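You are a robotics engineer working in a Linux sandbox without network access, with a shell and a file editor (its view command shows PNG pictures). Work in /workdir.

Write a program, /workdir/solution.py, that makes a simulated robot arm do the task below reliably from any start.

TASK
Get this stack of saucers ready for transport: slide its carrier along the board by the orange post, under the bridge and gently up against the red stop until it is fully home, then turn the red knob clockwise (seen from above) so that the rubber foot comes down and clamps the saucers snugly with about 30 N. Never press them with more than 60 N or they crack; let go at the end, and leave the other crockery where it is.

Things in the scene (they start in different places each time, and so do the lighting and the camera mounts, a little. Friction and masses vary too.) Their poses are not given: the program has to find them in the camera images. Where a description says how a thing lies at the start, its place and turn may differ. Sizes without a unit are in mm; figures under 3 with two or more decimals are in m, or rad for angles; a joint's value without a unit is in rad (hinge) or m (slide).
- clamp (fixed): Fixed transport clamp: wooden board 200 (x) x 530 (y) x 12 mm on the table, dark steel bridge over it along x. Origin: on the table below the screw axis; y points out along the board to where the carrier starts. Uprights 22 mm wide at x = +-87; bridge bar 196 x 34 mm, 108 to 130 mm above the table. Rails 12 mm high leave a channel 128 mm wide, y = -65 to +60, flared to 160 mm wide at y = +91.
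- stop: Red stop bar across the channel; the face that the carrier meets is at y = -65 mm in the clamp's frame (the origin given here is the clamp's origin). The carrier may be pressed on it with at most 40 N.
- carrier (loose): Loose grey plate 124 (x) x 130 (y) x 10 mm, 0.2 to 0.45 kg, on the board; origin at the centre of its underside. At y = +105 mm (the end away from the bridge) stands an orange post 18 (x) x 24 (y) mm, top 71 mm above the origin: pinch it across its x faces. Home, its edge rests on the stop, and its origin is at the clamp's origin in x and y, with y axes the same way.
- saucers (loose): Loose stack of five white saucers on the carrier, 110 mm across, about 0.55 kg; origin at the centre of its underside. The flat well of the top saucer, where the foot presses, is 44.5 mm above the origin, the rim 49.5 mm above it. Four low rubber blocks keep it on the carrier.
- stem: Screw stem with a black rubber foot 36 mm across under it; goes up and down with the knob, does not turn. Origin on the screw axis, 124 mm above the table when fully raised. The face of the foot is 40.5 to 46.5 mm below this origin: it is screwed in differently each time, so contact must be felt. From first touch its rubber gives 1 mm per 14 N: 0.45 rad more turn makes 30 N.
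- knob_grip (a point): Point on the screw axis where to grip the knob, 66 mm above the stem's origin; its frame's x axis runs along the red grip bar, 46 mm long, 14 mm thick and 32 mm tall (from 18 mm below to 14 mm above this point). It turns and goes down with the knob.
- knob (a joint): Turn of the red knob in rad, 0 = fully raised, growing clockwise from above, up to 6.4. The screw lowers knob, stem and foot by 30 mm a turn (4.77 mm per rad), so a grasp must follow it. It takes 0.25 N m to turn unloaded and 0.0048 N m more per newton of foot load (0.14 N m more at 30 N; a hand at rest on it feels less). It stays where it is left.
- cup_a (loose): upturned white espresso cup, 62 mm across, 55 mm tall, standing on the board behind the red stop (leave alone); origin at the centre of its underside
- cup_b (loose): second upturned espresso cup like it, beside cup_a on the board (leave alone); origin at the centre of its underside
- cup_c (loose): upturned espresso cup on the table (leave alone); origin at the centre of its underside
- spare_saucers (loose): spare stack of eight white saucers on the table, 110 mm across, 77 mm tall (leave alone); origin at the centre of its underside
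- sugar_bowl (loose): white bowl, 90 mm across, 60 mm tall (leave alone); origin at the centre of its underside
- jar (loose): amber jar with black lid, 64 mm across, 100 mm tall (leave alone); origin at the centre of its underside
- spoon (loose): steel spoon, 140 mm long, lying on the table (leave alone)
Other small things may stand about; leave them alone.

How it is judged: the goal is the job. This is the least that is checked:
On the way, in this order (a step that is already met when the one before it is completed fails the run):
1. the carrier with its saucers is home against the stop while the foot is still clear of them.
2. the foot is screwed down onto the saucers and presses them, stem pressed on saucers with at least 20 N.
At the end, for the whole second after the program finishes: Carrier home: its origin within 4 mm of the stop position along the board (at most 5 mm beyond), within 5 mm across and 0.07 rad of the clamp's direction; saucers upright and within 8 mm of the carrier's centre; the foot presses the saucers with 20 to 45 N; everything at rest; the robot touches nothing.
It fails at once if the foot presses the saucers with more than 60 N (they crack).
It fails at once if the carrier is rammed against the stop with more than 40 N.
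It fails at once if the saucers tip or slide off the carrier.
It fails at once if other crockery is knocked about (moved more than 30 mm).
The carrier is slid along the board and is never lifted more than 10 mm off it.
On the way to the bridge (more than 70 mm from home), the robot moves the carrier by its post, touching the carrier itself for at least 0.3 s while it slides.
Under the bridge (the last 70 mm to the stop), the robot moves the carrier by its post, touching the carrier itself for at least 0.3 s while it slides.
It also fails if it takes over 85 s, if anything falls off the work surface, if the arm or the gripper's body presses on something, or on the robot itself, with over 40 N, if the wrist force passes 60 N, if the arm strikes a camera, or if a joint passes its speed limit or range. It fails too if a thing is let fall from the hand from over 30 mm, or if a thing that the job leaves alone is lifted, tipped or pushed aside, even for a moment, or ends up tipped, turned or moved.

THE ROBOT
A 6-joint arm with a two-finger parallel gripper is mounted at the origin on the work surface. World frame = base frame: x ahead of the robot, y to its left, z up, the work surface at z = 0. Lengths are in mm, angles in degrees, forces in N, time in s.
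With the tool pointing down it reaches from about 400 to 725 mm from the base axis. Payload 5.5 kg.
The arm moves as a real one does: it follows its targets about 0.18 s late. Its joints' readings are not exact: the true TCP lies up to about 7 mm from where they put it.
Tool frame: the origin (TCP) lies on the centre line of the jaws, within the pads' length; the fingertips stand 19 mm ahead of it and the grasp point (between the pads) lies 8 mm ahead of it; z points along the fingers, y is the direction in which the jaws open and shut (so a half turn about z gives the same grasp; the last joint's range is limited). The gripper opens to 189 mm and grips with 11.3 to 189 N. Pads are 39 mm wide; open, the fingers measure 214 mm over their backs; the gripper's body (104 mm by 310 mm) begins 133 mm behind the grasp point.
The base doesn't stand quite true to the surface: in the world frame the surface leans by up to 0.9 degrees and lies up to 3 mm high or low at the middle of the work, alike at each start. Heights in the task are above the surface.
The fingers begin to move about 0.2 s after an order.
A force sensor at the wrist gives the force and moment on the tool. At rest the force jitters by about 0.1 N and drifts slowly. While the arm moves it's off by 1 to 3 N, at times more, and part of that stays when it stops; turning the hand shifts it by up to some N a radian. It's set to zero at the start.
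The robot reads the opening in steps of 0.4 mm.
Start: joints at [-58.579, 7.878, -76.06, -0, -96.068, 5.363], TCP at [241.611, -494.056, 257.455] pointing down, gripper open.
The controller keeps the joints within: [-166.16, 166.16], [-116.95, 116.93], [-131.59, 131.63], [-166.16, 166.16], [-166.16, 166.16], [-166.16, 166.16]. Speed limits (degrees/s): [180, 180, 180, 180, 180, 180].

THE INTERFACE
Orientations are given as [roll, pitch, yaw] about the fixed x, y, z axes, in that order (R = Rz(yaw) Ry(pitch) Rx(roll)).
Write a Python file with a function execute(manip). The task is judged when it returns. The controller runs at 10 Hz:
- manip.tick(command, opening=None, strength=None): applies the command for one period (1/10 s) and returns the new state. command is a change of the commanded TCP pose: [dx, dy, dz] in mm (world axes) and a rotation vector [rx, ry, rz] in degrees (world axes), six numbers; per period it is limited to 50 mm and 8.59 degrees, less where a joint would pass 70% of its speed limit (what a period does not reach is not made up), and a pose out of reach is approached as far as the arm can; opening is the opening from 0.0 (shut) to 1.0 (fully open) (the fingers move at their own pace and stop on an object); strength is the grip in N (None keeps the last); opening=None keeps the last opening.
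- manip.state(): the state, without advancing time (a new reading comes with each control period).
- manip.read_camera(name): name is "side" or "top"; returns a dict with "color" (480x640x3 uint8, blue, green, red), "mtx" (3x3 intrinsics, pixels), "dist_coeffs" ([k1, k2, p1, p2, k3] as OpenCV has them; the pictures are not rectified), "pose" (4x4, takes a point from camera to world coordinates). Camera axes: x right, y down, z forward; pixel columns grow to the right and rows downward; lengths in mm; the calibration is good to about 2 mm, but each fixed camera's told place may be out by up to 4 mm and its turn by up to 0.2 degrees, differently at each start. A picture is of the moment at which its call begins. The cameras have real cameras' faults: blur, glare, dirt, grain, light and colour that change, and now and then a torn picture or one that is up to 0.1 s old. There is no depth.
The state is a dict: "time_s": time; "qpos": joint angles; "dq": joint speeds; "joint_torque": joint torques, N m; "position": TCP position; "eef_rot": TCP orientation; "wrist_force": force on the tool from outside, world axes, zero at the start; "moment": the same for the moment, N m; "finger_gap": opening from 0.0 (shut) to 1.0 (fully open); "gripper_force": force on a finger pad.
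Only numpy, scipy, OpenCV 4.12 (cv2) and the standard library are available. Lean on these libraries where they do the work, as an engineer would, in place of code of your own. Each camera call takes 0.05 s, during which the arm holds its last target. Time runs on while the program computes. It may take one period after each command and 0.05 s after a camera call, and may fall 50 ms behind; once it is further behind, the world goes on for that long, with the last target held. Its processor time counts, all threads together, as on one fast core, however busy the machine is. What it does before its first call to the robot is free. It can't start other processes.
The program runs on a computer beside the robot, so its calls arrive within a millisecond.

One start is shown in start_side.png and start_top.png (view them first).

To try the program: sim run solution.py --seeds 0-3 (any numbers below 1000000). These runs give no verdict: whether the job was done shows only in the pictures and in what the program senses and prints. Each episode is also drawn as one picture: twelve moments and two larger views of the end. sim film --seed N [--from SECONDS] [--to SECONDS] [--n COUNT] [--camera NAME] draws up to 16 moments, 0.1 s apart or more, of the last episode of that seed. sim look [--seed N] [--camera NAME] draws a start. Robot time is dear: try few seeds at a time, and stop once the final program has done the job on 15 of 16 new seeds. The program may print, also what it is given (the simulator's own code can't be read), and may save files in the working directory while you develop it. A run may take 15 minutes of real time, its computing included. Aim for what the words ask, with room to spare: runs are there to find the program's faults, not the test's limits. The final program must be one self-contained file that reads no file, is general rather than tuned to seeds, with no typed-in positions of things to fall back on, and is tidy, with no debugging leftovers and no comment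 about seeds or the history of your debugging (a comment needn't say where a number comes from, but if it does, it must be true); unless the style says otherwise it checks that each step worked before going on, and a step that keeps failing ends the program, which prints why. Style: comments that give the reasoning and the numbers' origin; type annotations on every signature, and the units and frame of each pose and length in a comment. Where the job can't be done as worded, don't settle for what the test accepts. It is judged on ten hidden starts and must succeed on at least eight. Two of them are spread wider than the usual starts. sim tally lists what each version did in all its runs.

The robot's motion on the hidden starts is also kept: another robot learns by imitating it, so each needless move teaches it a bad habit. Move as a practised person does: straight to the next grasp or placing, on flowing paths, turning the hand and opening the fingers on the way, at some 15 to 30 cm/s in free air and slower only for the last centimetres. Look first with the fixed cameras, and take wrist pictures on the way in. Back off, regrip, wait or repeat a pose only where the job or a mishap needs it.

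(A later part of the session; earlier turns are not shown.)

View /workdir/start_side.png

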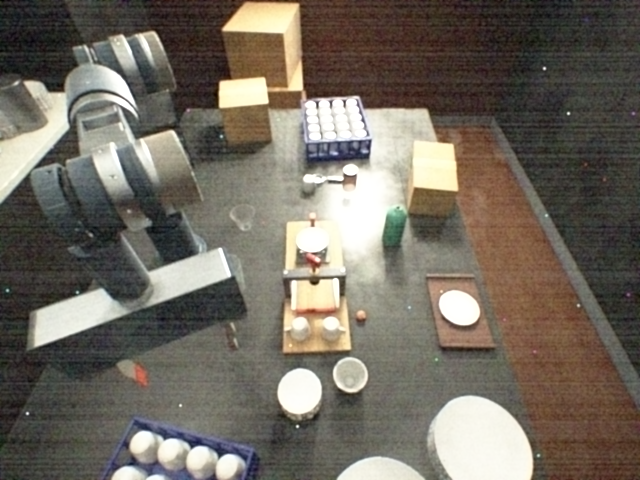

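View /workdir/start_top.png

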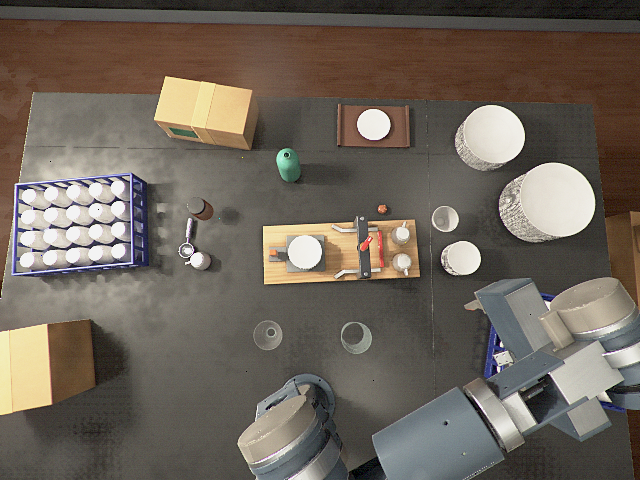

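```bash
cd /workdir; cat > e1_body.py <<'E'

import pickle
LOG=[];PICS={}
class Arm:
    def __init__(s,m):
        s.m=m;s.st=m.state();s.p=np.array(s.st['position']);s.yaw=np.radians(s.st['eef_rot'][2]);s.tag='';s.f0=np.zeros(3);s.m0=np.zeros(3)
    def step(s,p=None,yaw=None,gap=None,grip=None):
        p=s.p if p is None else p; yaw=s.yaw if yaw is None else yaw
        s.st=s.m.tick([*(p-s.p),0,0,np.degrees(yaw-s.yaw)],None if gap is None else gap/189,grip)
        s.p=np.array(p);s.yaw=yaw;LOG.append(dict(s.st,cp=s.p.copy(),cy=yaw,tag=s.tag,f=s.f,m=s.st['moment']-s.m0))
    @property
    def f(s): return s.st['wrist_force']-s.f0
    def tare(s): s.f0=s.st['wrist_force'].copy();s.m0=s.st['moment'].copy()
    def go(s,p,yaw,n,gap=None):
        a=np.array([np.hypot(*s.p[:2]),np.arctan2(s.p[1],s.p[0]),s.p[2],s.yaw]);b=np.array([np.hypot(*p[:2]),np.arctan2(p[1],p[0]),p[2],yaw])
        for i in range(1,n+1):
            q=a+(b-a)*(1-np.cos(np.pi*i/n))/2
            s.step(np.array([q[0]*np.cos(q[1]),q[0]*np.sin(q[1]),q[2]]),q[3],gap)
    def wait(s,n,**k):
        for _ in range(n): s.step(**k)
def run(manip):
    v=TopView(manip);c=find_clamp(v);k=find_carrier(v,c);n=find_knob(v,c);PICS['poses']=(c,k,n)
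    a=Arm(manip);a.tag='fly'
    a.go(to_world(k,[0,105,250]),k[2]+np.pi/2,35,60)
    a.go(to_world(k,[0,105,70]),a.yaw,15);a.wait(5);a.tare();a.tag='grip';PICS['pre']=manip.read_camera('top')
    a.wait(15,gap=0,grip=40);PICS['grip']=manip.read_camera('top')
    ex,ey=unit(c[2]),unit(c[2]+np.pi/2)
    a.tag='slide';off=np.zeros(3);p0=a.p.copy();y0=a.yaw;p1=to_world(c,[0,117,70]);N=50
    for i in range(1,N+1):
        u=(1-np.cos(np.pi*i/N))/2;w=min(1,u*3)
        off+=0.03*(ex*(a.f@ex)+[0,0,a.f[2]])
        d=p1-p0
        a.step(p0+ey*(d@ey)*u+ex*(d@ex)*w+off,y0+(c[2]+np.pi/2-y0)*w)
    a.tag='stop'
    for i in range(70):
        a.step(a.p-ey*.4+0.03*(ex*(a.f@ex)+[0,0,a.f[2]]))
        if a.f@ey>14:break
    a.tag='hold';a.wait(5);PICS['home']=manip.read_camera('top')
    a.tag='open';a.wait(10,gap=82);a.tag='fly2'
    a.go(a.p+[0,0,175],a.yaw,12)
    yaw=a.yaw+wrap(n[2]+np.pi/2-a.yaw,np.pi)
    a.go(to_world(c,[0,0,245]),yaw,10);a.go(to_world(c,[0,0,197]),yaw,8);a.wait(5);a.tare();a.tag='grip2'
    PICS['knob']=manip.read_camera('side')
    a.wait(14,gap=0,grip=12);a.tag='centre'
    for i in range(20): a.step(a.p+0.02*a.f)
    a.tag='firm'
    for i in range(10): a.step(a.p+0.015*a.f,grip=40)
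    a.tag='turn';ms=[]
    for i in range(100):
        a.step(a.p+0.015*a.f-[0,0,4.77*.04],a.yaw-.04)
        ms.append(LOG[-1]['m'][2])
        if i>35 and np.mean(ms[-2:])-np.median(ms[20:])>.12: break
    a.tag='rest';a.wait(8);a.tag='open2';a.wait(10,gap=82);a.go(a.p+[0,0,60],a.yaw,8)
def execute(manip):
    try: run(manip)
    finally: pickle.dump((LOG,PICS),open('/workdir/data/l_%.0f.pkl'%PICS['poses'][0][0],'wb'))
E
cat vis.py e1_body.py > e1.py; sim run e1.py --seeds 2-3
cat > pl.py <<'E'
import pickle,sys,numpy as np
L,P=pickle.load(open(sys.argv[1],'rb'));c=P['poses'][0]
R=np.array([[np.cos(c[2]),np.sin(c[2]),0],[-np.sin(c[2]),np.cos(c[2]),0],[0,0,1]])
F=lambda v,f:' '.join(f%x for x in v)
for i,l in enumerate(L):
    if len(sys.argv)>2 and l['tag'] not in sys.argv[2].split(','): continue
    if len(sys.argv)<=2 and l['tag'].startswith('fly') and i%4: continue
    print('%5.1f %-6s'%(l['time_s'],l['tag']),F(R@(l['cp']-[*c[:2],0]),'%.1f'),'|',F(R@(l['position']-l['cp']),'%.1f'),'| %.1f %.1f |'%(np.degrees(l['cy']),(l['eef_rot'][2]-np.degrees(l['cy'])+180)%360-180),F(R@l['f'],'%.1f'),'|',F(R@l['m'],'%.3f'),'| %.1f %.0f'%(l['finger_gap']*189,l['gripper_force']))
E
python3 pl.py data/l_610.pkl; python3 -c "import matplotlib"
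```

```text
seed 2: ran (35.39 s, 0.24 s of it while the program computed)
  peaks (forces smoothed over 0.04 s; joint_speed as a share of its limit): {'wrist_N': 32.8, 'joint_speed': 0.2}
  printed:
    clamp 53.42684145544783 77.86637307899369 [-2.46  1.18 -0.03]
    carrier -49.14028273887566 22.794748237294048 [ 1.66 -0.15  0.02]
    knob 88.6559928424969
seed 3: ran (35.97 s, 0.22 s of it while the program computed)
  peaks (forces smoothed over 0.04 s; joint_speed as a share of its limit): {'wrist_N': 28.77, 'joint_speed': 0.2}
  printed:
    clamp 43.20841779464093 80.50600509150516 [ 8.71 -2.88  0.04]
    carrier -54.81851583277511 26.15132383861043 [-0.21  0.61 -0.02]
    knob 92.02126724301449
seed 2 drawn, picture: /workdir/pics/film_8_2.png
seed 3 drawn, picture: /workdir/pics/film_8_3.png
2 run
  0.6 fly    -270.7 -496.4 257.0 | -1.5 -0.7 -0.0 | -63.7 -0.3 | 0.1 -0.1 -0.1 | -0.002 -0.000 0.004 | 188.9 0
  1.0 fly    -237.0 -478.3 256.7 | -19.1 -10.3 1.0 | -57.2 -3.6 | -0.6 -0.4 0.5 | -0.065 0.112 -0.007 | 111.7 0
  1.4 fly    -166.2 -429.1 256.0 | -32.9 -25.3 0.8 | -42.8 -6.9 | -0.3 -1.4 -0.9 | -0.088 0.079 -0.006 | 60.1 0
  1.8 fly    -77.6 -338.7 254.9 | -38.2 -44.5 0.9 | -22.3 -9.4 | -0.3 -1.2 -0.5 | -0.111 0.024 0.001 | 60.1 0
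  2.2 fly    1.3 -206.3 253.7 | -31.0 -62.3 0.9 | 1.5 -10.6 | 0.1 0.2 0.1 | -0.091 -0.041 -0.004 | 60.1 0
  2.6 fly    46.5 -48.9 252.4 | -14.4 -70.6 0.9 | 25.8 -10.5 | 0.8 0.1 0.4 | -0.042 -0.073 -0.002 | 60.1 0
  3.0 fly    51.8 102.6 251.3 | 2.3 -64.4 0.9 | 47.3 -9.1 | 1.2 -0.0 0.4 | 0.035 -0.053 0.015 | 60.1 0
  3.4 fly    32.5 218.0 250.5 | 10.4 -45.9 0.7 | 63.4 -6.5 | 0.1 0.6 0.6 | 0.093 -0.005 0.003 | 60.1 0
  3.8 fly    13.8 279.0 250.1 | 7.2 -21.1 0.6 | 72.0 -3.0 | -0.7 1.1 0.2 | 0.117 0.055 -0.013 | 60.1 0
  4.2 fly    11.0 286.8 242.2 | 0.2 -1.4 7.8 | 73.1 -0.2 | -0.6 0.2 1.0 | -0.004 0.039 0.009 | 60.1 0
  4.6 fly    11.0 286.8 187.8 | 0.8 0.2 27.6 | 73.1 -0.0 | -0.1 0.0 0.8 | -0.034 0.011 -0.001 | 60.1 0
  5.0 fly    11.0 286.8 115.0 | 0.9 0.3 31.5 | 73.1 -0.0 | -0.6 -0.3 -1.3 | -0.021 0.015 -0.006 | 60.1 0
  5.4 fly    11.0 286.8 72.0 | 1.1 0.4 17.2 | 73.1 -0.0 | -0.6 0.5 -1.1 | -0.036 0.023 -0.009 | 60.1 0
  5.8 fly    11.0 286.8 70.0 | 0.0 0.1 1.1 | 73.1 0.0 | -0.1 0.0 0.1 | -0.039 0.011 -0.007 | 60.1 0
  6.1 grip   11.0 286.8 70.0 | -0.1 0.1 0.5 | 73.1 0.0 | -0.0 0.1 -0.2 | 0.003 -0.012 -0.002 | 60.1 0
  6.2 grip   11.0 286.8 70.0 | -0.1 0.1 0.4 | 73.1 0.0 | 0.0 0.1 -0.1 | 0.004 0.001 0.004 | 60.1 0
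  6.3 grip   11.0 286.8 70.0 | -0.1 0.1 0.4 | 73.1 0.0 | -0.0 0.0 0.0 | -0.000 -0.025 -0.008 | 41.5 0
  6.4 grip   11.0 286.8 70.0 | -0.1 0.1 0.4 | 73.1 0.0 | -1.3 -0.9 -0.1 | -0.264 0.367 -0.130 | 18.6 40
  6.5 grip   11.0 286.8 70.0 | -0.0 0.1 0.4 | 73.1 0.0 | 0.0 -0.7 -0.8 | -0.205 0.011 -0.039 | 18.2 40
  6.6 grip   11.0 286.8 70.0 | -0.1 0.1 0.4 | 73.1 0.0 | -0.0 -0.7 -0.8 | -0.235 0.010 -0.034 | 18.2 40
  6.7 grip   11.0 286.8 70.0 | -0.1 0.1 0.4 | 73.1 0.0 | -0.1 -0.8 -0.8 | -0.232 0.008 -0.028 | 18.2 40
  6.8 grip   11.0 286.8 70.0 | -0.1 0.1 0.4 | 73.1 0.0 | -0.1 -0.6 -0.9 | -0.235 0.002 -0.026 | 18.2 40
  6.9 grip   11.0 286.8 70.0 | -0.1 0.1 0.4 | 73.1 0.0 | -0.1 -0.7 -0.8 | -0.237 0.002 -0.031 | 18.2 40
  7.0 grip   11.0 286.8 70.0 | -0.1 0.1 0.4 | 73.1 0.0 | 0.0 -1.0 -1.0 | -0.233 0.006 -0.037 | 18.2 40
  7.1 grip   11.0 286.8 70.0 | -0.0 0.1 0.4 | 73.1 0.0 | 0.1 -0.7 -0.8 | -0.237 0.005 -0.033 | 18.2 40
  7.2 grip   11.0 286.8 70.0 | -0.1 0.1 0.4 | 73.1 0.0 | 0.0 -0.8 -0.8 | -0.235 0.014 -0.024 | 18.2 40
  7.3 grip   11.0 286.8 70.0 | -0.1 0.1 0.4 | 73.1 0.0 | -0.2 -0.8 -1.0 | -0.235 0.011 -0.036 | 18.2 40
  7.4 grip   11.0 286.8 70.0 | -0.1 0.1 0.4 | 73.1 0.0 | -0.1 -0.8 -0.8 | -0.230 -0.002 -0.034 | 18.2 40
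  7.5 grip   11.0 286.8 70.0 | -0.1 0.1 0.4 | 73.1 0.0 | -0.1 -0.7 -1.0 | -0.234 0.010 -0.036 | 18.2 40
  7.7 slide  10.9 286.6 70.0 | -0.0 0.2 0.4 | 73.1 -0.0 | -0.2 -0.7 -0.7 | -0.244 0.012 -0.033 | 18.2 40
  7.8 slide  10.8 286.1 69.9 | 0.1 0.7 0.4 | 73.2 -0.0 | -0.1 -0.7 -0.8 | -0.237 -0.002 -0.034 | 18.2 40
  7.9 slide  10.7 285.3 69.9 | 0.2 1.6 0.4 | 73.3 -0.1 | -0.9 0.1 17.0 | 0.029 0.245 -0.060 | 18.2 40
  8.0 slide  10.4 284.1 70.4 | 0.5 2.7 -0.2 | 73.4 -0.1 | -2.4 1.1 34.7 | 0.234 0.630 -0.117 | 18.6 40
  8.1 slide  10.0 282.6 71.5 | 0.8 4.2 -1.2 | 73.5 -0.1 | 1.4 3.4 29.1 | 0.865 -0.436 -0.172 | 18.6 40
  8.2 slide  9.7 280.8 72.4 | 0.6 5.7 -2.1 | 73.7 -0.1 | 2.6 6.2 20.6 | 1.681 -0.608 -0.103 | 18.6 40
  8.3 slide  9.4 278.7 73.0 | 0.1 6.5 -2.6 | 73.9 -0.1 | 1.1 6.2 14.3 | 1.673 -0.357 0.017 | 18.2 40
  8.4 slide  9.0 276.3 73.4 | -0.3 6.8 -3.1 | 74.1 -0.1 | 1.5 4.9 9.5 | 1.391 -0.365 0.028 | 18.2 40
  8.5 slide  8.5 273.6 73.7 | -0.7 6.9 -3.3 | 74.3 -0.2 | 1.6 3.5 5.6 | 1.199 -0.408 0.037 | 18.2 40
  8.6 slide  8.0 270.6 73.9 | -0.8 7.2 -3.5 | 74.6 -0.2 | 0.8 3.3 2.9 | 1.078 -0.290 0.000 | 18.2 40
  8.7 slide  7.3 267.3 73.9 | -1.0 6.8 -3.5 | 74.9 -0.3 | -0.0 0.9 -6.0 | 0.500 -0.209 0.029 | 18.2 40
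  8.8 slide  6.7 263.8 73.8 | -0.5 6.5 -2.3 | 75.2 -0.4 | 0.3 0.7 -5.6 | 0.540 -0.169 0.002 | 18.2 40
  8.9 slide  5.9 260.0 73.6 | 0.3 6.5 -1.1 | 75.5 -0.5 | 0.1 1.0 -6.2 | 0.591 -0.174 0.006 | 18.2 40
  9.0 slide  5.2 256.0 73.4 | 0.8 6.7 -0.3 | 75.9 -0.6 | -0.3 0.8 -6.1 | 0.617 -0.178 0.013 | 18.2 40
  9.1 slide  4.3 251.8 73.2 | 1.0 6.9 0.2 | 76.3 -0.7 | -1.6 1.1 -6.7 | 0.649 0.261 -0.181 | 18.2 40
  9.2 slide  3.4 247.4 73.0 | 1.3 7.2 0.4 | 76.7 -0.7 | 2.8 0.2 -8.9 | 0.713 -0.855 0.247 | 17.8 40
  9.3 slide  2.6 242.8 72.8 | 1.4 7.6 0.6 | 77.1 -0.7 | 0.3 0.4 -7.9 | 0.747 -0.083 0.018 | 17.8 40
  9.4 slide  1.7 238.0 72.5 | 1.5 7.9 0.7 | 77.5 -0.7 | 0.2 0.4 -7.4 | 0.709 -0.097 0.013 | 17.8 40
  9.5 slide  0.8 233.1 72.3 | 1.4 8.4 0.8 | 78.0 -0.8 | -4.5 5.9 -4.8 | 2.175 1.445 -0.522 | 17.8 40
  9.6 slide  0.1 228.1 72.2 | 0.6 9.1 0.9 | 78.2 -0.7 | -10.4 11.9 -1.7 | 3.713 3.243 -1.135 | 17.8 40
  9.7 slide  -0.2 223.0 72.1 | -0.3 9.6 0.9 | 78.2 -0.4 | -5.8 -0.8 -1.1 | 1.183 2.501 -1.221 | 18.2 40
  9.8 slide  -0.4 217.8 72.1 | -0.9 9.5 0.7 | 78.2 -0.2 | -8.5 2.4 -4.1 | 0.899 2.621 -1.254 | 18.2 40
  9.9 slide  -0.7 212.5 71.9 | -1.1 9.1 0.4 | 78.2 -0.2 | -8.6 3.4 -3.9 | 1.039 2.686 -1.243 | 18.2 40
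 10.0 slide  -0.9 207.2 71.8 | -1.1 9.1 0.5 | 78.2 -0.2 | -9.0 3.8 -2.9 | 1.064 2.763 -1.236 | 18.2 40
 10.1 slide  -1.2 201.9 71.7 | -1.1 9.1 0.4 | 78.2 -0.1 | -8.6 3.6 -3.1 | 1.066 2.829 -1.205 | 18.2 40
 10.2 slide  -1.4 196.6 71.6 | -1.1 9.1 0.4 | 78.2 -0.1 | -9.4 3.4 -3.0 | 1.069 2.869 -1.183 | 18.2 40
 10.3 slide  -1.7 191.3 71.6 | -1.2 9.1 0.4 | 78.2 -0.1 | -9.1 3.6 -3.2 | 1.074 2.913 -1.155 | 18.2 40
 10.4 slide  -2.0 186.0 71.5 | -1.2 9.1 0.5 | 78.2 -0.1 | -9.8 4.0 -2.6 | 1.071 2.958 -1.122 | 18.2 40
 10.5 slide  -2.3 180.8 71.4 | -1.2 9.0 0.4 | 78.2 -0.1 | -10.0 3.6 -2.9 | 1.066 2.987 -1.084 | 18.2 40
 10.6 slide  -2.6 175.7 71.3 | -1.2 8.9 0.4 | 78.2 -0.1 | -9.6 3.9 -2.6 | 1.050 3.003 -1.033 | 18.2 40
 10.7 slide  -2.9 170.6 71.2 | -1.2 8.7 0.5 | 78.2 -0.1 | -9.2 4.6 -2.3 | 1.044 3.002 -0.991 | 17.8 40
 10.8 slide  -3.2 165.7 71.2 | -1.3 8.5 0.4 | 78.2 -0.1 | -9.8 3.7 -2.3 | 1.027 2.972 -0.932 | 17.8 40
 10.9 slide  -3.5 161.0 71.1 | -1.3 8.3 0.4 | 78.2 -0.1 | -9.5 3.7 -1.9 | 1.009 2.950 -0.882 | 17.8 40
 11.0 slide  -3.7 156.4 71.0 | -1.2 8.1 0.4 | 78.2 -0.1 | -9.0 3.7 -2.2 | 0.978 2.889 -0.825 | 17.8 40
 11.1 slide  -4.0 152.0 71.0 | -1.2 7.8 0.5 | 78.2 -0.1 | -9.3 3.9 -2.0 | 0.946 2.791 -0.743 | 17.8 40
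 11.2 slide  -4.3 147.8 70.9 | -1.1 7.5 0.5 | 78.2 -0.1 | -9.0 3.5 -1.8 | 0.922 2.666 -0.687 | 17.8 40
 11.3 slide  -4.6 143.8 70.8 | -1.1 7.2 0.5 | 78.2 -0.1 | -8.6 3.8 -1.9 | 0.869 2.547 -0.616 | 17.8 40
 11.4 slide  -4.8 140.0 70.8 | -1.0 6.8 0.5 | 78.2 -0.0 | -8.2 3.0 -2.2 | 0.824 2.372 -0.561 | 17.8 40
 11.5 slide  -5.1 136.5 70.7 | -0.9 6.4 0.6 | 78.2 -0.0 | -7.4 3.0 -2.5 | 0.774 2.190 -0.478 | 17.8 40
 11.6 slide  -5.3 133.2 70.6 | -0.9 6.0 0.6 | 78.2 -0.0 | -6.7 3.5 -2.5 | 0.716 2.008 -0.410 | 17.8 40
 11.7 slide  -5.5 130.2 70.6 | -0.8 5.6 0.6 | 78.2 -0.0 | -6.2 2.7 -2.2 | 0.669 1.803 -0.368 | 17.8 40
 11.8 slide  -5.7 127.5 70.5 | -0.7 5.1 0.7 | 78.2 -0.0 | -5.4 3.0 -1.6 | 0.596 1.616 -0.302 | 17.8 40
 11.9 slide  -5.8 125.1 70.5 | -0.6 4.6 0.7 | 78.2 -0.0 | -5.0 2.6 -2.0 | 0.545 1.433 -0.252 | 17.8 40
 12.0 slide  -6.0 123.0 70.4 | -0.5 4.1 0.7 | 78.2 0.0 | -4.5 2.6 -1.5 | 0.500 1.263 -0.218 | 17.8 40
 12.1 slide  -6.1 121.2 70.4 | -0.4 3.6 0.8 | 78.2 -0.0 | -4.1 2.5 -1.9 | 0.454 1.154 -0.188 | 17.8 40
 12.2 slide  -6.2 119.7 70.3 | -0.3 3.0 0.7 | 78.2 -0.0 | -4.0 2.6 -1.6 | 0.415 1.186 -0.192 | 17.8 40
 12.3 slide  -6.4 118.5 70.2 | -0.2 2.5 0.7 | 78.2 -0.0 | -3.9 2.6 -1.4 | 0.398 1.208 -0.182 | 17.8 40
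 12.4 slide  -6.5 117.7 70.2 | -0.1 1.9 0.6 | 78.2 -0.0 | -4.0 2.8 -0.9 | 0.390 1.240 -0.176 | 17.8 40
 12.5 slide  -6.6 117.2 70.2 | 0.0 1.4 0.6 | 78.2 -0.0 | -3.7 2.5 -0.8 | 0.379 1.221 -0.179 | 17.8 40
 12.6 slide  -6.7 117.0 70.2 | 0.1 0.8 0.5 | 78.2 -0.0 | -3.6 2.6 -0.7 | 0.359 1.133 -0.165 | 17.8 40
 12.7 stop   -6.8 116.6 70.1 | 0.2 0.8 0.5 | 78.2 -0.0 | -3.1 2.7 -0.1 | 0.351 1.003 -0.149 | 17.8 40
 12.8 stop   -6.9 116.2 70.1 | 0.3 0.6 0.5 | 78.2 0.0 | -3.4 2.9 -0.2 | 0.356 1.060 -0.148 | 17.8 40
 12.9 stop   -7.0 115.8 70.1 | 0.3 0.4 0.5 | 78.2 0.0 | -3.1 3.1 0.1 | 0.372 0.920 -0.112 | 17.8 40
 13.0 stop   -7.1 115.4 70.1 | 0.4 0.4 0.5 | 78.2 0.0 | -2.1 2.7 0.0 | 0.338 0.719 -0.112 | 17.8 40
 13.1 stop   -7.2 115.0 70.1 | 0.5 0.4 0.5 | 78.2 0.0 | -1.4 2.7 -0.2 | 0.272 0.493 -0.070 | 17.8 40
 13.2 stop   -7.2 114.6 70.1 | 0.5 0.4 0.5 | 78.2 0.0 | -0.6 2.2 -0.3 | 0.197 0.266 -0.041 | 17.8 40
 13.3 stop   -7.2 114.2 70.1 | 0.5 0.4 0.6 | 78.2 0.0 | 0.1 2.5 -0.0 | 0.139 0.068 0.003 | 17.8 40
 13.4 stop   -7.2 113.8 70.1 | 0.4 0.4 0.5 | 78.2 0.0 | -0.8 1.8 0.0 | 0.018 0.216 -0.072 | 17.8 40
 13.5 stop   -7.2 113.4 70.1 | 0.4 0.4 0.5 | 78.2 0.0 | -0.0 2.4 0.4 | 0.129 -0.012 0.002 | 17.8 40
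 13.6 stop   -7.2 113.0 70.1 | 0.3 0.4 0.5 | 78.2 0.0 | -0.1 2.2 0.4 | 0.118 -0.082 0.026 | 17.8 40
 13.7 stop   -7.3 112.6 70.1 | 0.2 0.4 0.5 | 78.2 -0.0 | 0.0 2.6 0.7 | 0.164 -0.008 -0.009 | 17.8 40
 13.8 stop   -7.3 112.2 70.2 | 0.2 0.4 0.5 | 78.2 0.0 | 0.3 2.4 0.5 | 0.174 -0.068 0.016 | 17.8 40
 13.9 stop   -7.2 111.8 70.2 | 0.1 0.4 0.5 | 78.2 0.0 | 0.4 2.6 0.6 | 0.183 -0.111 0.029 | 17.8 40
 14.0 stop   -7.2 111.4 70.2 | 0.1 0.4 0.4 | 78.2 0.0 | 0.4 2.7 0.4 | 0.177 -0.132 0.038 | 17.8 40
 14.1 stop   -7.2 111.0 70.2 | 0.1 0.4 0.4 | 78.2 0.0 | 0.5 2.5 0.4 | 0.183 -0.133 0.029 | 17.8 40
 14.2 stop   -7.2 110.6 70.2 | 0.0 0.3 0.4 | 78.2 0.0 | 0.3 2.7 0.6 | 0.179 -0.139 0.035 | 17.8 40
 14.3 stop   -7.2 110.2 70.2 | -0.0 0.3 0.4 | 78.2 0.0 | 0.3 2.6 0.1 | 0.162 -0.132 0.030 | 17.8 40
 14.4 stop   -7.2 109.8 70.2 | -0.0 0.3 0.4 | 78.2 0.0 | 0.4 2.5 0.3 | 0.151 -0.142 0.036 | 17.8 40
 14.5 stop   -7.2 109.4 70.2 | 0.1 0.4 0.4 | 78.2 -0.0 | -0.0 2.7 0.4 | 0.165 0.035 -0.048 | 17.8 40
 14.6 stop   -7.2 109.0 70.3 | 0.2 0.4 0.4 | 78.2 0.0 | -0.1 2.8 0.3 | 0.146 -0.019 -0.025 | 17.8 40
 14.7 stop   -7.2 108.6 70.3 | 0.1 0.4 0.4 | 78.2 0.0 | 0.2 2.7 -0.0 | 0.131 -0.064 0.005 | 17.8 40
 14.8 stop   -7.2 108.2 70.3 | 0.1 0.4 0.4 | 78.2 0.0 | -0.0 2.3 -0.4 | 0.134 -0.097 0.014 | 17.8 40
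 14.9 stop   -7.2 107.8 70.3 | 0.1 0.4 0.4 | 78.2 0.0 | 0.0 2.6 -0.4 | 0.147 -0.088 0.008 | 17.8 40
 15.0 stop   -7.2 107.4 70.2 | 0.1 0.3 0.4 | 78.2 0.0 | -0.0 2.4 -0.4 | 0.138 -0.102 0.013 | 17.8 40
 15.1 stop   -7.2 107.0 70.2 | 0.1 0.4 0.4 | 78.2 0.0 | -0.4 2.7 -0.3 | 0.132 -0.103 0.019 | 17.8 40
 15.2 stop   -7.2 106.6 70.2 | 0.1 0.4 0.4 | 78.2 0.0 | -1.2 5.7 0.6 | 1.101 0.194 0.018 | 17.8 40
 15.3 stop   -7.2 106.2 70.2 | 0.2 0.8 0.5 | 78.2 0.0 | -2.2 8.6 1.3 | 1.982 0.509 -0.014 | 17.8 40
 15.4 stop   -7.3 105.8 70.3 | 0.2 1.1 0.6 | 78.2 0.0 | -2.9 11.7 2.0 | 2.915 0.771 -0.050 | 17.8 40
 15.5 stop   -7.4 105.4 70.3 | 0.3 1.5 0.6 | 78.2 0.1 | -3.4 14.6 2.7 | 3.820 0.957 -0.086 | 17.8 40
 15.6 hold   -7.4 105.4 70.3 | 0.3 1.4 0.7 | 78.2 0.1 | -3.8 16.9 2.9 | 4.538 1.104 -0.109 | 17.8 40
 15.7 hold   -7.4 105.4 70.3 | 0.3 1.4 0.8 | 78.2 0.1 | -3.7 17.5 2.7 | 4.746 1.094 -0.127 | 17.8 40
 15.8 hold   -7.4 105.4 70.3 | 0.3 1.4 0.8 | 78.2 0.1 | -3.6 17.5 2.7 | 4.770 1.071 -0.131 | 17.8 40
 15.9 hold   -7.4 105.4 70.3 | 0.3 1.4 0.8 | 78.2 0.1 | -3.6 17.5 2.6 | 4.791 1.062 -0.141 | 17.8 40
 16.0 hold   -7.4 105.4 70.3 | 0.3 1.4 0.8 | 78.2 0.1 | -3.6 17.5 2.6 | 4.789 1.065 -0.141 | 17.8 40
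 16.1 open   -7.4 105.4 70.3 | 0.3 1.4 0.8 | 78.2 0.1 | -3.5 17.6 2.7 | 4.785 1.063 -0.143 | 17.8 40
 16.2 open   -7.4 105.4 70.3 | 0.3 1.4 0.8 | 78.2 0.1 | -3.5 17.6 2.6 | 4.788 1.056 -0.140 | 17.8 40
 16.3 open   -7.4 105.4 70.3 | 0.6 0.2 0.8 | 78.2 0.0 | 0.3 -0.1 0.1 | -0.016 -0.000 0.019 | 36.5 0
 16.4 open   -7.4 105.4 70.3 | 0.7 -0.3 0.8 | 78.2 -0.0 | 0.4 0.3 -0.6 | -0.005 0.003 0.026 | 65.2 0
 16.5 open   -7.4 105.4 70.3 | 0.5 -0.5 0.6 | 78.2 -0.0 | -0.3 -0.1 -0.7 | 0.002 0.060 0.006 | 79.9 0
 16.6 open   -7.4 105.4 70.3 | 0.3 -0.7 0.4 | 78.2 -0.0 | -0.0 0.3 -0.3 | 0.002 0.003 0.006 | 81.8 0
 16.7 open   -7.4 105.4 70.3 | 0.2 -0.7 0.3 | 78.2 -0.0 | 0.2 0.2 -0.3 | 0.013 0.007 0.002 | 81.8 0
 16.8 open   -7.4 105.4 70.3 | 0.3 -0.7 0.3 | 78.2 -0.0 | -0.0 0.2 -0.4 | 0.012 -0.003 0.001 | 81.8 0
 16.9 open   -7.4 105.4 70.3 | 0.3 -0.7 0.3 | 78.2 -0.0 | 0.0 0.4 -0.4 | 0.013 0.008 0.006 | 81.8 0
 17.0 open   -7.4 105.4 70.3 | 0.2 -0.7 0.3 | 78.2 -0.0 | 0.1 0.2 -0.4 | 0.010 0.004 -0.001 | 81.8 0
 17.1 fly2   -7.4 105.4 73.3 | 0.2 -0.7 -2.6 | 78.2 -0.0 | 0.1 0.4 -0.4 | 0.011 0.007 0.007 | 81.8 0
 17.5 fly2   -7.4 105.4 135.2 | -1.5 -1.4 -34.3 | 78.2 -0.0 | 0.4 0.6 -1.1 | 0.020 -0.053 -0.004 | 81.8 0
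 17.9 fly2   -7.4 105.4 219.7 | -0.3 -0.9 -35.5 | 78.2 -0.0 | 0.2 -0.4 0.1 | 0.013 -0.010 0.002 | 81.8 0
 18.3 fly2   -7.0 102.8 245.3 | -0.3 1.8 -2.5 | 77.4 0.7 | 0.7 0.1 0.8 | 0.012 0.002 0.002 | 81.8 0
 18.7 fly2   -1.4 52.6 245.2 | -0.1 26.5 1.3 | 62.5 7.8 | 0.5 2.3 -0.5 | 0.118 0.032 0.009 | 81.8 0
 19.1 fly2   0.0 2.6 245.0 | 1.3 17.5 2.3 | 47.5 5.3 | 0.7 -1.0 -0.6 | -0.109 -0.005 -0.001 | 81.8 0
 19.5 fly2   -0.0 0.0 230.2 | 0.5 0.3 11.3 | 46.8 0.2 | -0.1 0.2 0.3 | 0.003 0.010 0.005 | 81.8 0
 19.9 fly2   -0.0 0.0 198.8 | 0.1 -0.3 11.8 | 46.8 0.0 | 0.3 0.6 -1.2 | 0.017 0.005 0.008 | 81.8 0
 20.3 fly2   -0.0 0.0 197.0 | -0.0 0.1 0.7 | 46.8 0.0 | 0.1 -0.2 -0.6 | 0.013 0.006 -0.002 | 81.8 0
 20.7 grip2  -0.0 0.0 197.0 | 0.0 0.1 0.5 | 46.8 0.0 | -0.2 0.0 0.0 | 0.002 0.010 -0.003 | 81.8 0
 20.8 grip2  -0.0 0.0 197.0 | -0.0 0.1 0.4 | 46.8 0.0 | -0.2 0.1 0.0 | -0.005 0.001 -0.001 | 81.8 0
 20.9 grip2  -0.0 0.0 197.0 | 0.0 0.1 0.4 | 46.8 0.0 | -0.4 0.1 0.2 | -0.007 -0.000 -0.013 | 63.2 0
 21.0 grip2  -0.0 0.0 197.0 | -1.1 1.0 0.7 | 46.8 -0.0 | -22.5 9.2 12.7 | 2.864 6.924 -0.096 | 53.9 12
 21.1 grip2  -0.0 0.0 197.0 | -1.1 1.0 0.7 | 46.8 -0.0 | -22.4 9.7 13.5 | 2.910 7.041 -0.093 | 53.9 12
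 21.2 grip2  -0.0 0.0 197.0 | -1.1 0.9 0.6 | 46.8 -0.0 | -22.5 9.9 13.6 | 2.964 7.088 -0.094 | 53.9 12
 21.3 grip2  -0.0 0.0 197.0 | -1.1 1.0 0.7 | 46.8 -0.0 | -22.5 9.9 13.6 | 2.963 7.092 -0.096 | 53.9 12
 21.4 grip2  -0.0 0.0 197.0 | -1.1 1.0 0.7 | 46.8 -0.0 | -22.6 9.8 13.6 | 2.948 7.080 -0.086 | 53.9 12
 21.5 grip2  -0.0 0.0 197.0 | -1.1 1.0 0.7 | 46.8 -0.0 | -22.4 9.8 13.5 | 2.950 7.071 -0.105 | 53.9 12
 21.6 grip2  -0.0 0.0 197.0 | -1.0 1.0 0.7 | 46.8 -0.0 | -22.5 9.7 13.7 | 2.952 7.071 -0.094 | 53.9 12
 21.7 grip2  -0.0 0.0 197.0 | -1.1 1.0 0.7 | 46.8 -0.0 | -22.5 9.9 13.5 | 2.944 7.071 -0.094 | 53.9 12
 21.8 grip2  -0.0 0.0 197.0 | -1.1 1.0 0.7 | 46.8 -0.0 | -22.6 9.8 13.7 | 2.952 7.068 -0.096 | 53.9 12
 21.9 grip2  -0.0 0.0 197.0 | -1.0 1.0 0.7 | 46.8 -0.0 | -22.4 9.9 13.7 | 2.951 7.074 -0.099 | 53.9 12
 22.0 grip2  -0.0 0.0 197.0 | -1.1 1.0 0.7 | 46.8 -0.0 | -22.4 9.7 13.7 | 2.952 7.072 -0.093 | 53.9 12
 22.1 centre -0.4 0.2 197.3 | -0.6 0.8 0.4 | 46.8 -0.0 | -22.3 9.6 13.5 | 2.949 7.075 -0.087 | 53.9 12
 22.2 centre -0.9 0.4 197.5 | -0.4 0.5 0.1 | 46.8 -0.0 | -21.8 11.1 13.9 | 3.370 6.775 -0.131 | 53.5 12
 22.3 centre -1.3 0.6 197.8 | -0.3 0.3 -0.1 | 46.8 -0.1 | -20.5 13.1 11.1 | 3.893 6.387 -0.186 | 52.8 12
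 22.4 centre -1.7 0.9 198.0 | -0.3 0.3 -0.3 | 46.8 -0.1 | -20.3 12.9 9.6 | 3.920 6.384 -0.184 | 51.6 12
 22.5 centre -2.1 1.1 198.2 | -0.3 0.1 -0.4 | 46.8 -0.1 | -19.8 13.6 7.3 | 4.230 6.078 -0.213 | 50.8 12
 22.6 centre -2.5 1.4 198.4 | -0.3 -0.1 -0.5 | 46.8 -0.1 | -19.1 14.5 5.2 | 4.516 5.854 -0.249 | 50.0 12
 22.7 centre -2.9 1.7 198.5 | -0.3 -0.3 -0.6 | 46.8 -0.2 | -18.4 15.7 3.6 | 4.831 5.609 -0.264 | 49.3 12
 22.8 centre -3.3 2.0 198.6 | -0.3 -0.4 -0.6 | 46.8 -0.2 | -18.5 15.8 2.8 | 4.868 5.541 -0.271 | 48.1 12
 22.9 centre -3.7 2.3 198.6 | -0.4 -0.4 -0.7 | 46.8 -0.2 | -18.5 15.7 2.2 | 4.822 5.568 -0.266 | 46.9 12
 23.0 centre -4.0 2.6 198.7 | -0.4 -0.5 -0.7 | 46.8 -0.2 | -14.8 14.0 -0.5 | 4.190 4.311 -0.243 | 46.5 12
 23.1 centre -4.3 2.9 198.6 | -0.4 -0.7 -0.7 | 46.8 -0.2 | -9.0 11.7 -3.6 | 3.396 2.416 -0.229 | 46.5 12
 23.2 centre -4.5 3.1 198.6 | -0.4 -0.9 -0.5 | 46.8 -0.2 | -4.0 9.5 -6.1 | 2.744 0.721 -0.203 | 46.5 12
 23.3 centre -4.6 3.3 198.5 | -0.4 -0.9 -0.4 | 46.8 -0.2 | -3.3 8.1 -5.6 | 2.266 0.472 -0.163 | 46.5 12
 23.4 centre -4.7 3.5 198.3 | -0.3 -1.0 -0.3 | 46.8 -0.2 | -2.8 6.9 -5.2 | 1.858 0.298 -0.149 | 46.5 12
 23.5 centre -4.7 3.6 198.2 | -0.3 -1.0 -0.2 | 46.8 -0.3 | -2.6 5.5 -4.1 | 1.519 0.195 -0.152 | 46.5 12
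 23.6 centre -4.8 3.7 198.2 | -0.2 -1.0 -0.1 | 46.8 -0.3 | -2.2 4.8 -3.1 | 1.232 0.137 -0.129 | 46.5 12
 23.7 centre -4.8 3.8 198.1 | -0.2 -1.1 -0.1 | 46.8 -0.3 | -2.3 3.5 -2.6 | 0.917 0.068 -0.121 | 46.5 12
 23.8 centre -4.9 3.9 198.0 | -0.2 -0.7 0.0 | 46.8 -0.2 | -2.1 -0.7 -1.8 | -0.424 -0.023 -0.125 | 46.5 12
 23.9 centre -4.9 3.9 198.0 | -0.2 -0.6 0.1 | 46.8 -0.2 | -1.9 -2.1 -2.3 | -0.740 0.088 -0.182 | 46.5 12
 24.0 centre -4.9 3.9 198.0 | -0.2 -0.5 0.2 | 46.8 -0.1 | -1.3 -2.5 -3.7 | -0.916 -0.153 -0.211 | 46.5 12
 24.1 firm   -4.9 3.8 197.9 | -0.1 -0.4 0.2 | 46.8 -0.1 | -1.7 -3.4 -4.0 | -1.297 -0.045 -0.246 | 46.2 40
 24.2 firm   -5.0 3.8 197.8 | -0.1 -0.3 0.3 | 46.8 -0.1 | -1.4 -3.9 -4.2 | -1.398 0.023 -0.241 | 46.2 40
 24.3 firm   -5.0 3.7 197.8 | -0.1 -0.2 0.4 | 46.8 -0.0 | -2.0 -4.2 -4.0 | -1.529 0.131 -0.245 | 46.2 40
 24.4 firm   -5.0 3.6 197.7 | -0.0 -0.1 0.4 | 46.8 -0.0 | -2.0 -4.5 -3.9 | -1.563 0.170 -0.244 | 46.2 40
 24.5 firm   -5.1 3.6 197.7 | -0.0 -0.1 0.5 | 46.8 -0.0 | -2.1 -4.4 -3.3 | -1.543 0.225 -0.244 | 46.2 40
 24.6 firm   -5.1 3.5 197.6 | 0.0 0.0 0.5 | 46.8 -0.0 | -2.3 -4.4 -2.7 | -1.525 0.267 -0.247 | 46.2 40
 24.7 firm   -5.1 3.4 197.6 | 0.1 0.1 0.6 | 46.8 -0.0 | -2.4 -4.3 -2.0 | -1.503 0.298 -0.252 | 46.2 40
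 24.8 firm   -5.2 3.4 197.5 | 0.1 0.1 0.6 | 46.8 -0.0 | -2.4 -4.3 -1.3 | -1.484 0.317 -0.251 | 46.2 40
 24.9 firm   -5.2 3.3 197.5 | 0.1 0.2 0.6 | 46.8 -0.0 | -2.3 -4.3 -0.7 | -1.449 0.323 -0.245 | 46.2 40
 25.0 firm   -5.2 3.3 197.5 | 0.2 0.2 0.6 | 46.8 -0.0 | -2.5 -3.9 0.2 | -1.433 0.307 -0.252 | 46.2 40
 25.1 turn   -5.3 3.2 197.3 | 0.2 0.3 0.8 | 44.5 2.2 | -2.3 -4.2 1.2 | -1.407 0.282 -0.216 | 46.2 40
 25.2 turn   -5.3 3.1 197.2 | 0.3 0.3 0.9 | 42.2 3.5 | -1.5 -4.3 0.8 | -1.575 0.079 0.237 | 46.2 40
 25.3 turn   -5.3 3.1 197.0 | 0.4 0.3 0.9 | 39.9 3.9 | -1.2 -4.7 0.4 | -1.762 -0.176 0.248 | 46.2 40
 25.4 turn   -5.3 3.0 196.8 | 0.5 0.2 1.0 | 37.6 4.1 | -0.4 -5.6 0.3 | -1.996 -0.437 0.240 | 46.2 40
 25.5 turn   -5.3 2.9 196.6 | 0.6 0.3 0.9 | 35.3 4.2 | 0.1 -6.8 0.3 | -2.254 -0.686 0.258 | 46.2 40
 25.6 turn   -5.3 2.8 196.4 | 0.7 0.3 1.0 | 33.0 4.2 | 1.1 -7.2 -0.5 | -2.524 -0.929 0.265 | 46.2 40
 25.7 turn   -5.3 2.7 196.2 | 0.7 0.3 1.0 | 30.7 4.2 | 2.1 -8.1 -0.6 | -2.806 -1.134 0.271 | 46.2 40
 25.8 turn   -5.3 2.6 196.0 | 0.8 0.3 1.0 | 28.4 4.2 | 2.5 -8.9 -1.7 | -3.105 -1.340 0.275 | 46.2 40
 25.9 turn   -5.3 2.5 195.8 | 0.9 0.3 1.0 | 26.1 4.2 | 3.6 -9.7 -2.4 | -3.408 -1.530 0.287 | 46.2 40
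 26.0 turn   -5.2 2.3 195.6 | 0.9 0.3 1.1 | 23.8 4.3 | 4.1 -10.7 -3.4 | -3.739 -1.692 0.295 | 46.2 40
 26.1 turn   -5.1 2.1 195.3 | 0.9 0.3 1.1 | 21.6 4.3 | 4.3 -11.9 -3.6 | -4.061 -1.832 0.303 | 46.2 40
 26.2 turn   -5.1 2.0 195.1 | 0.9 0.4 1.2 | 19.3 4.3 | 4.4 -12.8 -4.6 | -4.400 -1.956 0.304 | 46.2 40
 26.3 turn   -5.0 1.8 194.8 | 0.9 0.4 1.3 | 17.0 4.3 | 4.6 -13.7 -5.8 | -4.741 -2.036 0.306 | 46.2 40
 26.4 turn   -4.9 1.6 194.6 | 0.9 0.5 1.4 | 14.7 4.3 | 4.9 -14.7 -5.7 | -5.092 -2.110 0.308 | 46.2 40
 26.5 turn   -4.9 1.3 194.3 | 0.9 0.5 1.4 | 12.4 4.3 | 4.8 -14.3 -5.4 | -5.009 -2.022 0.309 | 46.2 40
 26.6 turn   -4.8 1.1 194.0 | 0.9 0.5 1.5 | 10.1 4.3 | 4.8 -14.1 -5.4 | -4.890 -1.934 0.305 | 46.2 40
 26.7 turn   -4.7 0.9 193.7 | 0.9 0.6 1.6 | 7.8 4.3 | 4.8 -13.7 -5.1 | -4.848 -1.851 0.301 | 46.2 40
 26.8 turn   -4.7 0.7 193.5 | 0.9 0.6 1.7 | 5.5 4.3 | 4.5 -13.7 -4.4 | -4.837 -1.760 0.307 | 46.2 40
 26.9 turn   -4.6 0.5 193.2 | 0.8 0.5 1.8 | 3.2 4.3 | 4.5 -13.6 -5.0 | -4.814 -1.669 0.301 | 46.2 40
 27.0 turn   -4.5 0.3 192.9 | 0.8 0.6 1.8 | 0.9 4.3 | 3.5 -13.0 -5.2 | -4.803 -1.561 0.310 | 46.2 40
 27.1 turn   -4.5 0.1 192.7 | 0.8 0.5 1.9 | -1.4 4.3 | 3.7 -13.2 -5.0 | -4.783 -1.465 0.304 | 46.2 40
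 27.2 turn   -4.4 -0.1 192.4 | 0.7 0.5 2.0 | -3.7 4.3 | 3.8 -13.4 -4.5 | -4.787 -1.336 0.299 | 46.2 40
 27.3 turn   -4.4 -0.3 192.1 | 0.7 0.5 2.0 | -5.9 4.3 | 3.1 -13.3 -3.9 | -4.792 -1.224 0.287 | 46.2 40
 27.4 turn   -4.3 -0.5 191.9 | 0.7 0.5 2.1 | -8.2 4.3 | 2.7 -13.2 -3.4 | -4.788 -1.074 0.290 | 46.2 40
 27.5 turn   -4.3 -0.7 191.7 | 0.6 0.5 2.1 | -10.5 4.3 | 3.1 -13.1 -2.9 | -4.767 -0.942 0.283 | 46.2 40
 27.6 turn   -4.2 -0.9 191.4 | 0.6 0.5 2.2 | -12.8 4.3 | 1.9 -13.4 -2.2 | -4.761 -0.810 0.278 | 46.2 40
 27.7 turn   -4.2 -1.1 191.2 | 0.6 0.5 2.2 | -15.1 4.3 | 2.0 -12.7 -1.8 | -4.739 -0.667 0.276 | 46.2 40
 27.8 turn   -4.2 -1.3 191.0 | 0.5 0.5 2.2 | -17.4 4.3 | 1.8 -12.9 -1.3 | -4.717 -0.534 0.284 | 46.2 40
 27.9 turn   -4.1 -1.5 190.8 | 0.5 0.5 2.2 | -19.7 4.3 | 1.2 -12.9 -0.3 | -4.690 -0.396 0.278 | 46.2 40
 28.0 turn   -4.1 -1.7 190.6 | 0.4 0.5 2.2 | -22.0 4.3 | 1.2 -12.4 -0.5 | -4.662 -0.256 0.275 | 46.2 40
 28.1 turn   -4.1 -1.8 190.4 | 0.3 0.5 2.2 | -24.3 4.3 | 0.4 -12.5 -0.1 | -4.613 -0.123 0.268 | 46.2 40
 28.2 turn   -4.1 -2.0 190.2 | 0.3 0.5 2.3 | -26.6 4.3 | 0.1 -12.6 0.6 | -4.602 0.021 0.262 | 46.2 40
 28.3 turn   -4.1 -2.2 190.0 | 0.3 0.5 2.3 | -28.9 4.3 | -0.1 -12.7 1.0 | -4.542 0.166 0.278 | 46.2 40
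 28.4 turn   -4.1 -2.4 189.8 | 0.2 0.5 2.2 | -31.2 4.3 | -0.4 -12.2 2.1 | -4.484 0.321 0.260 | 46.2 40
 28.5 turn   -4.1 -2.6 189.7 | 0.1 0.5 2.2 | -33.4 4.3 | -1.1 -11.6 2.2 | -4.433 0.468 0.255 | 46.2 40
 28.6 turn   -4.1 -2.8 189.5 | 0.1 0.5 2.1 | -35.7 4.3 | -1.2 -11.9 2.5 | -4.355 0.621 0.256 | 46.2 40
 28.7 turn   -4.1 -2.9 189.4 | 0.0 0.5 2.1 | -38.0 4.3 | -1.2 -11.8 3.4 | -4.298 0.756 0.267 | 46.2 40
 28.8 turn   -4.2 -3.1 189.2 | -0.0 0.5 2.0 | -40.3 4.3 | -1.8 -11.3 4.4 | -4.243 0.918 0.252 | 46.2 40
 28.9 turn   -4.2 -3.3 189.1 | -0.1 0.5 2.0 | -42.6 4.3 | -2.5 -11.0 4.2 | -4.145 1.064 0.243 | 46.2 40
 29.0 turn   -4.2 -3.5 189.0 | -0.2 0.5 1.9 | -44.9 4.3 | -2.6 -10.9 5.5 | -4.062 1.195 0.249 | 46.2 40
 29.1 turn   -4.3 -3.6 188.9 | -0.2 0.5 1.8 | -47.2 4.3 | -3.2 -11.2 5.4 | -3.971 1.338 0.245 | 46.2 40
 29.2 turn   -4.3 -3.8 188.7 | -0.3 0.5 1.7 | -49.5 4.3 | -3.5 -11.1 6.6 | -3.887 1.473 0.249 | 46.2 40
 29.3 turn   -4.4 -4.0 188.7 | -0.3 0.5 1.6 | -51.8 4.3 | -4.3 -10.5 6.8 | -3.777 1.610 0.241 | 46.2 40
 29.4 turn   -4.4 -4.1 188.6 | -0.4 0.5 1.5 | -54.1 4.4 | -4.1 -10.2 7.6 | -3.649 1.758 0.244 | 46.2 40
 29.5 turn   -4.5 -4.3 188.5 | -0.4 0.5 1.4 | -56.4 4.4 | -4.3 -9.8 8.2 | -3.526 1.877 0.240 | 46.2 40
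 29.6 turn   -4.5 -4.4 188.4 | -0.5 0.5 1.2 | -58.7 4.4 | -4.9 -9.5 9.0 | -3.403 2.000 0.237 | 46.2 40
 29.7 turn   -4.6 -4.6 188.4 | -0.5 0.5 1.1 | -61.0 4.4 | -5.4 -8.9 9.2 | -3.279 2.123 0.243 | 46.2 40
 29.8 turn   -4.7 -4.7 188.3 | -0.6 0.5 1.0 | -63.2 4.4 | -5.5 -8.8 5.9 | -3.117 2.107 0.251 | 46.2 40
 29.9 turn   -4.8 -4.8 188.2 | -0.7 0.6 1.0 | -65.5 4.4 | -5.9 -8.7 4.5 | -2.984 2.123 0.259 | 46.2 40
 30.0 turn   -4.9 -5.0 188.1 | -0.8 0.6 0.9 | -67.8 4.4 | -5.5 -8.6 4.0 | -2.840 2.187 0.258 | 46.2 40
 30.1 turn   -5.0 -5.1 188.0 | -0.8 0.6 0.8 | -70.1 4.4 | -5.6 -7.9 2.9 | -2.711 2.240 0.259 | 46.2 40
 30.2 turn   -5.0 -5.2 187.8 | -0.9 0.6 0.8 | -72.4 4.4 | -6.2 -7.2 2.7 | -2.571 2.339 0.263 | 46.2 40
 30.3 turn   -5.1 -5.3 187.7 | -0.9 0.6 0.8 | -74.7 4.4 | -6.0 -6.7 2.4 | -2.434 2.432 0.259 | 46.2 40
 30.4 turn   -5.2 -5.4 187.5 | -1.0 0.6 0.7 | -77.0 4.4 | -6.6 -6.5 2.2 | -2.298 2.531 0.264 | 46.2 40
 30.5 turn   -5.3 -5.5 187.3 | -1.1 0.6 0.7 | -79.3 4.4 | -6.9 -6.5 2.2 | -2.174 2.638 0.276 | 46.2 40
 30.6 turn   -5.4 -5.6 187.2 | -1.2 0.6 0.6 | -81.6 4.4 | -7.1 -5.8 2.0 | -2.043 2.759 0.263 | 46.2 40
 30.7 turn   -5.5 -5.7 187.0 | -1.2 0.7 0.6 | -83.9 4.4 | -7.8 -5.4 1.8 | -1.905 2.866 0.283 | 46.2 40
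 30.8 turn   -5.7 -5.8 186.9 | -1.3 0.7 0.6 | -86.2 4.4 | -7.9 -5.0 1.5 | -1.760 2.965 0.285 | 46.2 40
 30.9 turn   -5.8 -5.8 186.7 | -1.3 0.7 0.6 | -88.5 4.4 | -8.2 -4.9 1.7 | -1.623 3.082 0.307 | 46.2 40
 31.0 turn   -5.9 -5.9 186.5 | -1.4 0.7 0.6 | -90.7 4.4 | -8.3 -4.7 1.6 | -1.470 3.188 0.321 | 46.2 40
 31.1 turn   -6.0 -6.0 186.4 | -1.4 0.7 0.5 | -93.0 4.4 | -8.8 -4.1 1.7 | -1.320 3.287 0.338 | 46.2 40
 31.2 turn   -6.1 -6.1 186.2 | -1.5 0.7 0.5 | -95.3 4.4 | -9.1 -3.7 1.5 | -1.152 3.389 0.353 | 46.2 40
 31.3 turn   -6.3 -6.1 186.0 | -1.5 0.7 0.5 | -97.6 4.4 | -9.2 -3.3 1.6 | -0.993 3.477 0.375 | 46.2 40
 31.4 turn   -6.4 -6.2 185.9 | -1.6 0.8 0.5 | -99.9 4.4 | -9.5 -2.4 1.5 | -0.831 3.576 0.392 | 46.2 40
 31.5 turn   -6.6 -6.2 185.7 | -1.6 0.8 0.5 | -102.2 4.4 | -9.6 -2.1 1.3 | -0.630 3.665 0.409 | 46.2 40
 31.6 rest   -6.6 -6.2 185.7 | -1.8 0.8 0.3 | -102.2 2.3 | -10.0 -1.7 0.9 | -0.408 3.757 0.414 | 46.2 40
 31.7 rest   -6.6 -6.2 185.7 | -1.9 0.8 0.2 | -102.2 1.1 | -10.4 -1.1 1.4 | -0.286 3.804 0.428 | 46.2 40
 31.8 rest   -6.6 -6.2 185.7 | -1.9 0.7 0.2 | -102.2 0.7 | -10.2 -0.9 1.3 | -0.226 3.831 0.425 | 46.2 40
 31.9 rest   -6.6 -6.2 185.7 | -1.9 0.7 0.1 | -102.2 0.5 | -10.2 -0.5 1.2 | -0.197 3.829 0.435 | 46.2 40
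 32.0 rest   -6.6 -6.2 185.7 | -2.0 0.7 0.1 | -102.2 0.4 | -10.3 -0.6 1.2 | -0.197 3.827 0.425 | 46.2 40
 32.1 rest   -6.6 -6.2 185.7 | -2.0 0.7 0.1 | -102.2 0.4 | -10.5 -0.7 1.2 | -0.197 3.825 0.430 | 46.2 40
 32.2 rest   -6.6 -6.2 185.7 | -1.9 0.7 0.2 | -102.2 0.4 | -10.2 -0.5 1.1 | -0.192 3.826 0.435 | 46.2 40
 32.3 rest   -6.6 -6.2 185.7 | -2.0 0.7 0.1 | -102.2 0.4 | -10.4 -0.6 1.1 | -0.204 3.832 0.432 | 46.2 40
 32.4 open2  -6.6 -6.2 185.7 | -2.0 0.8 0.1 | -102.2 0.4 | -10.6 -0.5 1.0 | -0.193 3.828 0.427 | 46.2 40
 32.5 open2  -6.6 -6.2 185.7 | -2.0 0.7 0.1 | -102.2 0.4 | -10.5 -0.5 1.2 | -0.192 3.830 0.430 | 46.2 40
 32.6 open2  -6.6 -6.2 185.7 | 0.1 1.0 0.2 | -102.2 0.3 | -0.0 -0.1 0.2 | 0.059 -0.086 0.018 | 64.8 0
 32.7 open2  -6.6 -6.2 185.7 | 0.3 0.3 0.2 | -102.2 0.2 | -0.1 -0.2 0.3 | 0.014 0.018 0.002 | 79.9 0
 32.8 open2  -6.6 -6.2 185.7 | 0.3 -0.4 0.2 | -102.2 0.1 | -0.0 -0.2 0.3 | 0.003 -0.002 0.012 | 81.8 0
 32.9 open2  -6.6 -6.2 185.7 | 0.3 -0.5 0.1 | -102.2 0.1 | -0.3 -0.0 0.3 | 0.028 0.007 -0.003 | 81.8 0
 33.0 open2  -6.6 -6.2 185.7 | 0.2 -0.4 0.0 | -102.2 0.0 | -0.2 -0.2 0.4 | -0.006 0.021 0.010 | 81.8 0
 33.1 open2  -6.6 -6.2 185.7 | 0.2 -0.4 0.0 | -102.2 0.0 | -0.3 -0.0 0.4 | 0.010 0.009 -0.000 | 81.8 0
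 33.2 open2  -6.6 -6.2 185.7 | 0.2 -0.3 -0.0 | -102.2 0.0 | -0.1 -0.1 0.3 | 0.002 0.009 0.005 | 81.8 0
 33.3 open2  -6.6 -6.2 185.7 | 0.2 -0.3 -0.0 | -102.2 -0.0 | -0.3 -0.2 0.3 | 0.007 0.005 0.016 | 81.8 0
 33.4 open2  -6.6 -6.2 188.0 | 0.2 -0.2 -2.3 | -102.2 -0.0 | -0.2 -0.1 0.5 | 0.001 -0.002 0.005 | 81.8 0
 33.5 open2  -6.6 -6.2 194.5 | 0.2 -0.2 -8.8 | -102.2 -0.0 | 0.1 -0.1 0.2 | 0.016 -0.053 0.014 | 81.8 0
 33.6 open2  -6.6 -6.2 204.2 | -0.8 -0.3 -15.5 | -102.2 -0.0 | -0.7 -0.1 -1.5 | 0.010 0.058 0.014 | 81.8 0
 33.7 open2  -6.6 -6.2 215.7 | -0.7 -0.3 -18.8 | -102.2 -0.0 | -0.6 -0.3 -0.6 | -0.005 0.013 0.004 | 81.8 0
 33.8 open2  -6.6 -6.2 227.2 | -0.2 -0.2 -19.3 | -102.2 -0.0 | -0.6 -0.1 -0.3 | -0.001 0.005 -0.007 | 81.8 0
 33.9 open2  -6.6 -6.2 236.9 | 0.2 -0.2 -17.0 | -102.2 -0.0 | -1.0 -0.6 0.4 | -0.003 0.004 -0.007 | 81.8 0
 34.0 open2  -6.6 -6.2 243.4 | 0.4 -0.1 -11.8 | -102.2 -0.0 | -0.5 -0.7 1.4 | -0.002 0.076 0.000 | 81.8 0
 34.1 open2  -6.6 -6.2 245.7 | 0.5 -0.1 -5.8 | -102.2 -0.0 | -0.0 0.3 1.8 | -0.002 0.028 0.001 | 81.8 0
Traceback (most recent call last):
  File "<string>", line 1, in <module>
    import matplotlib
ModuleNotFoundError: No module named 'matplotlib'
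```

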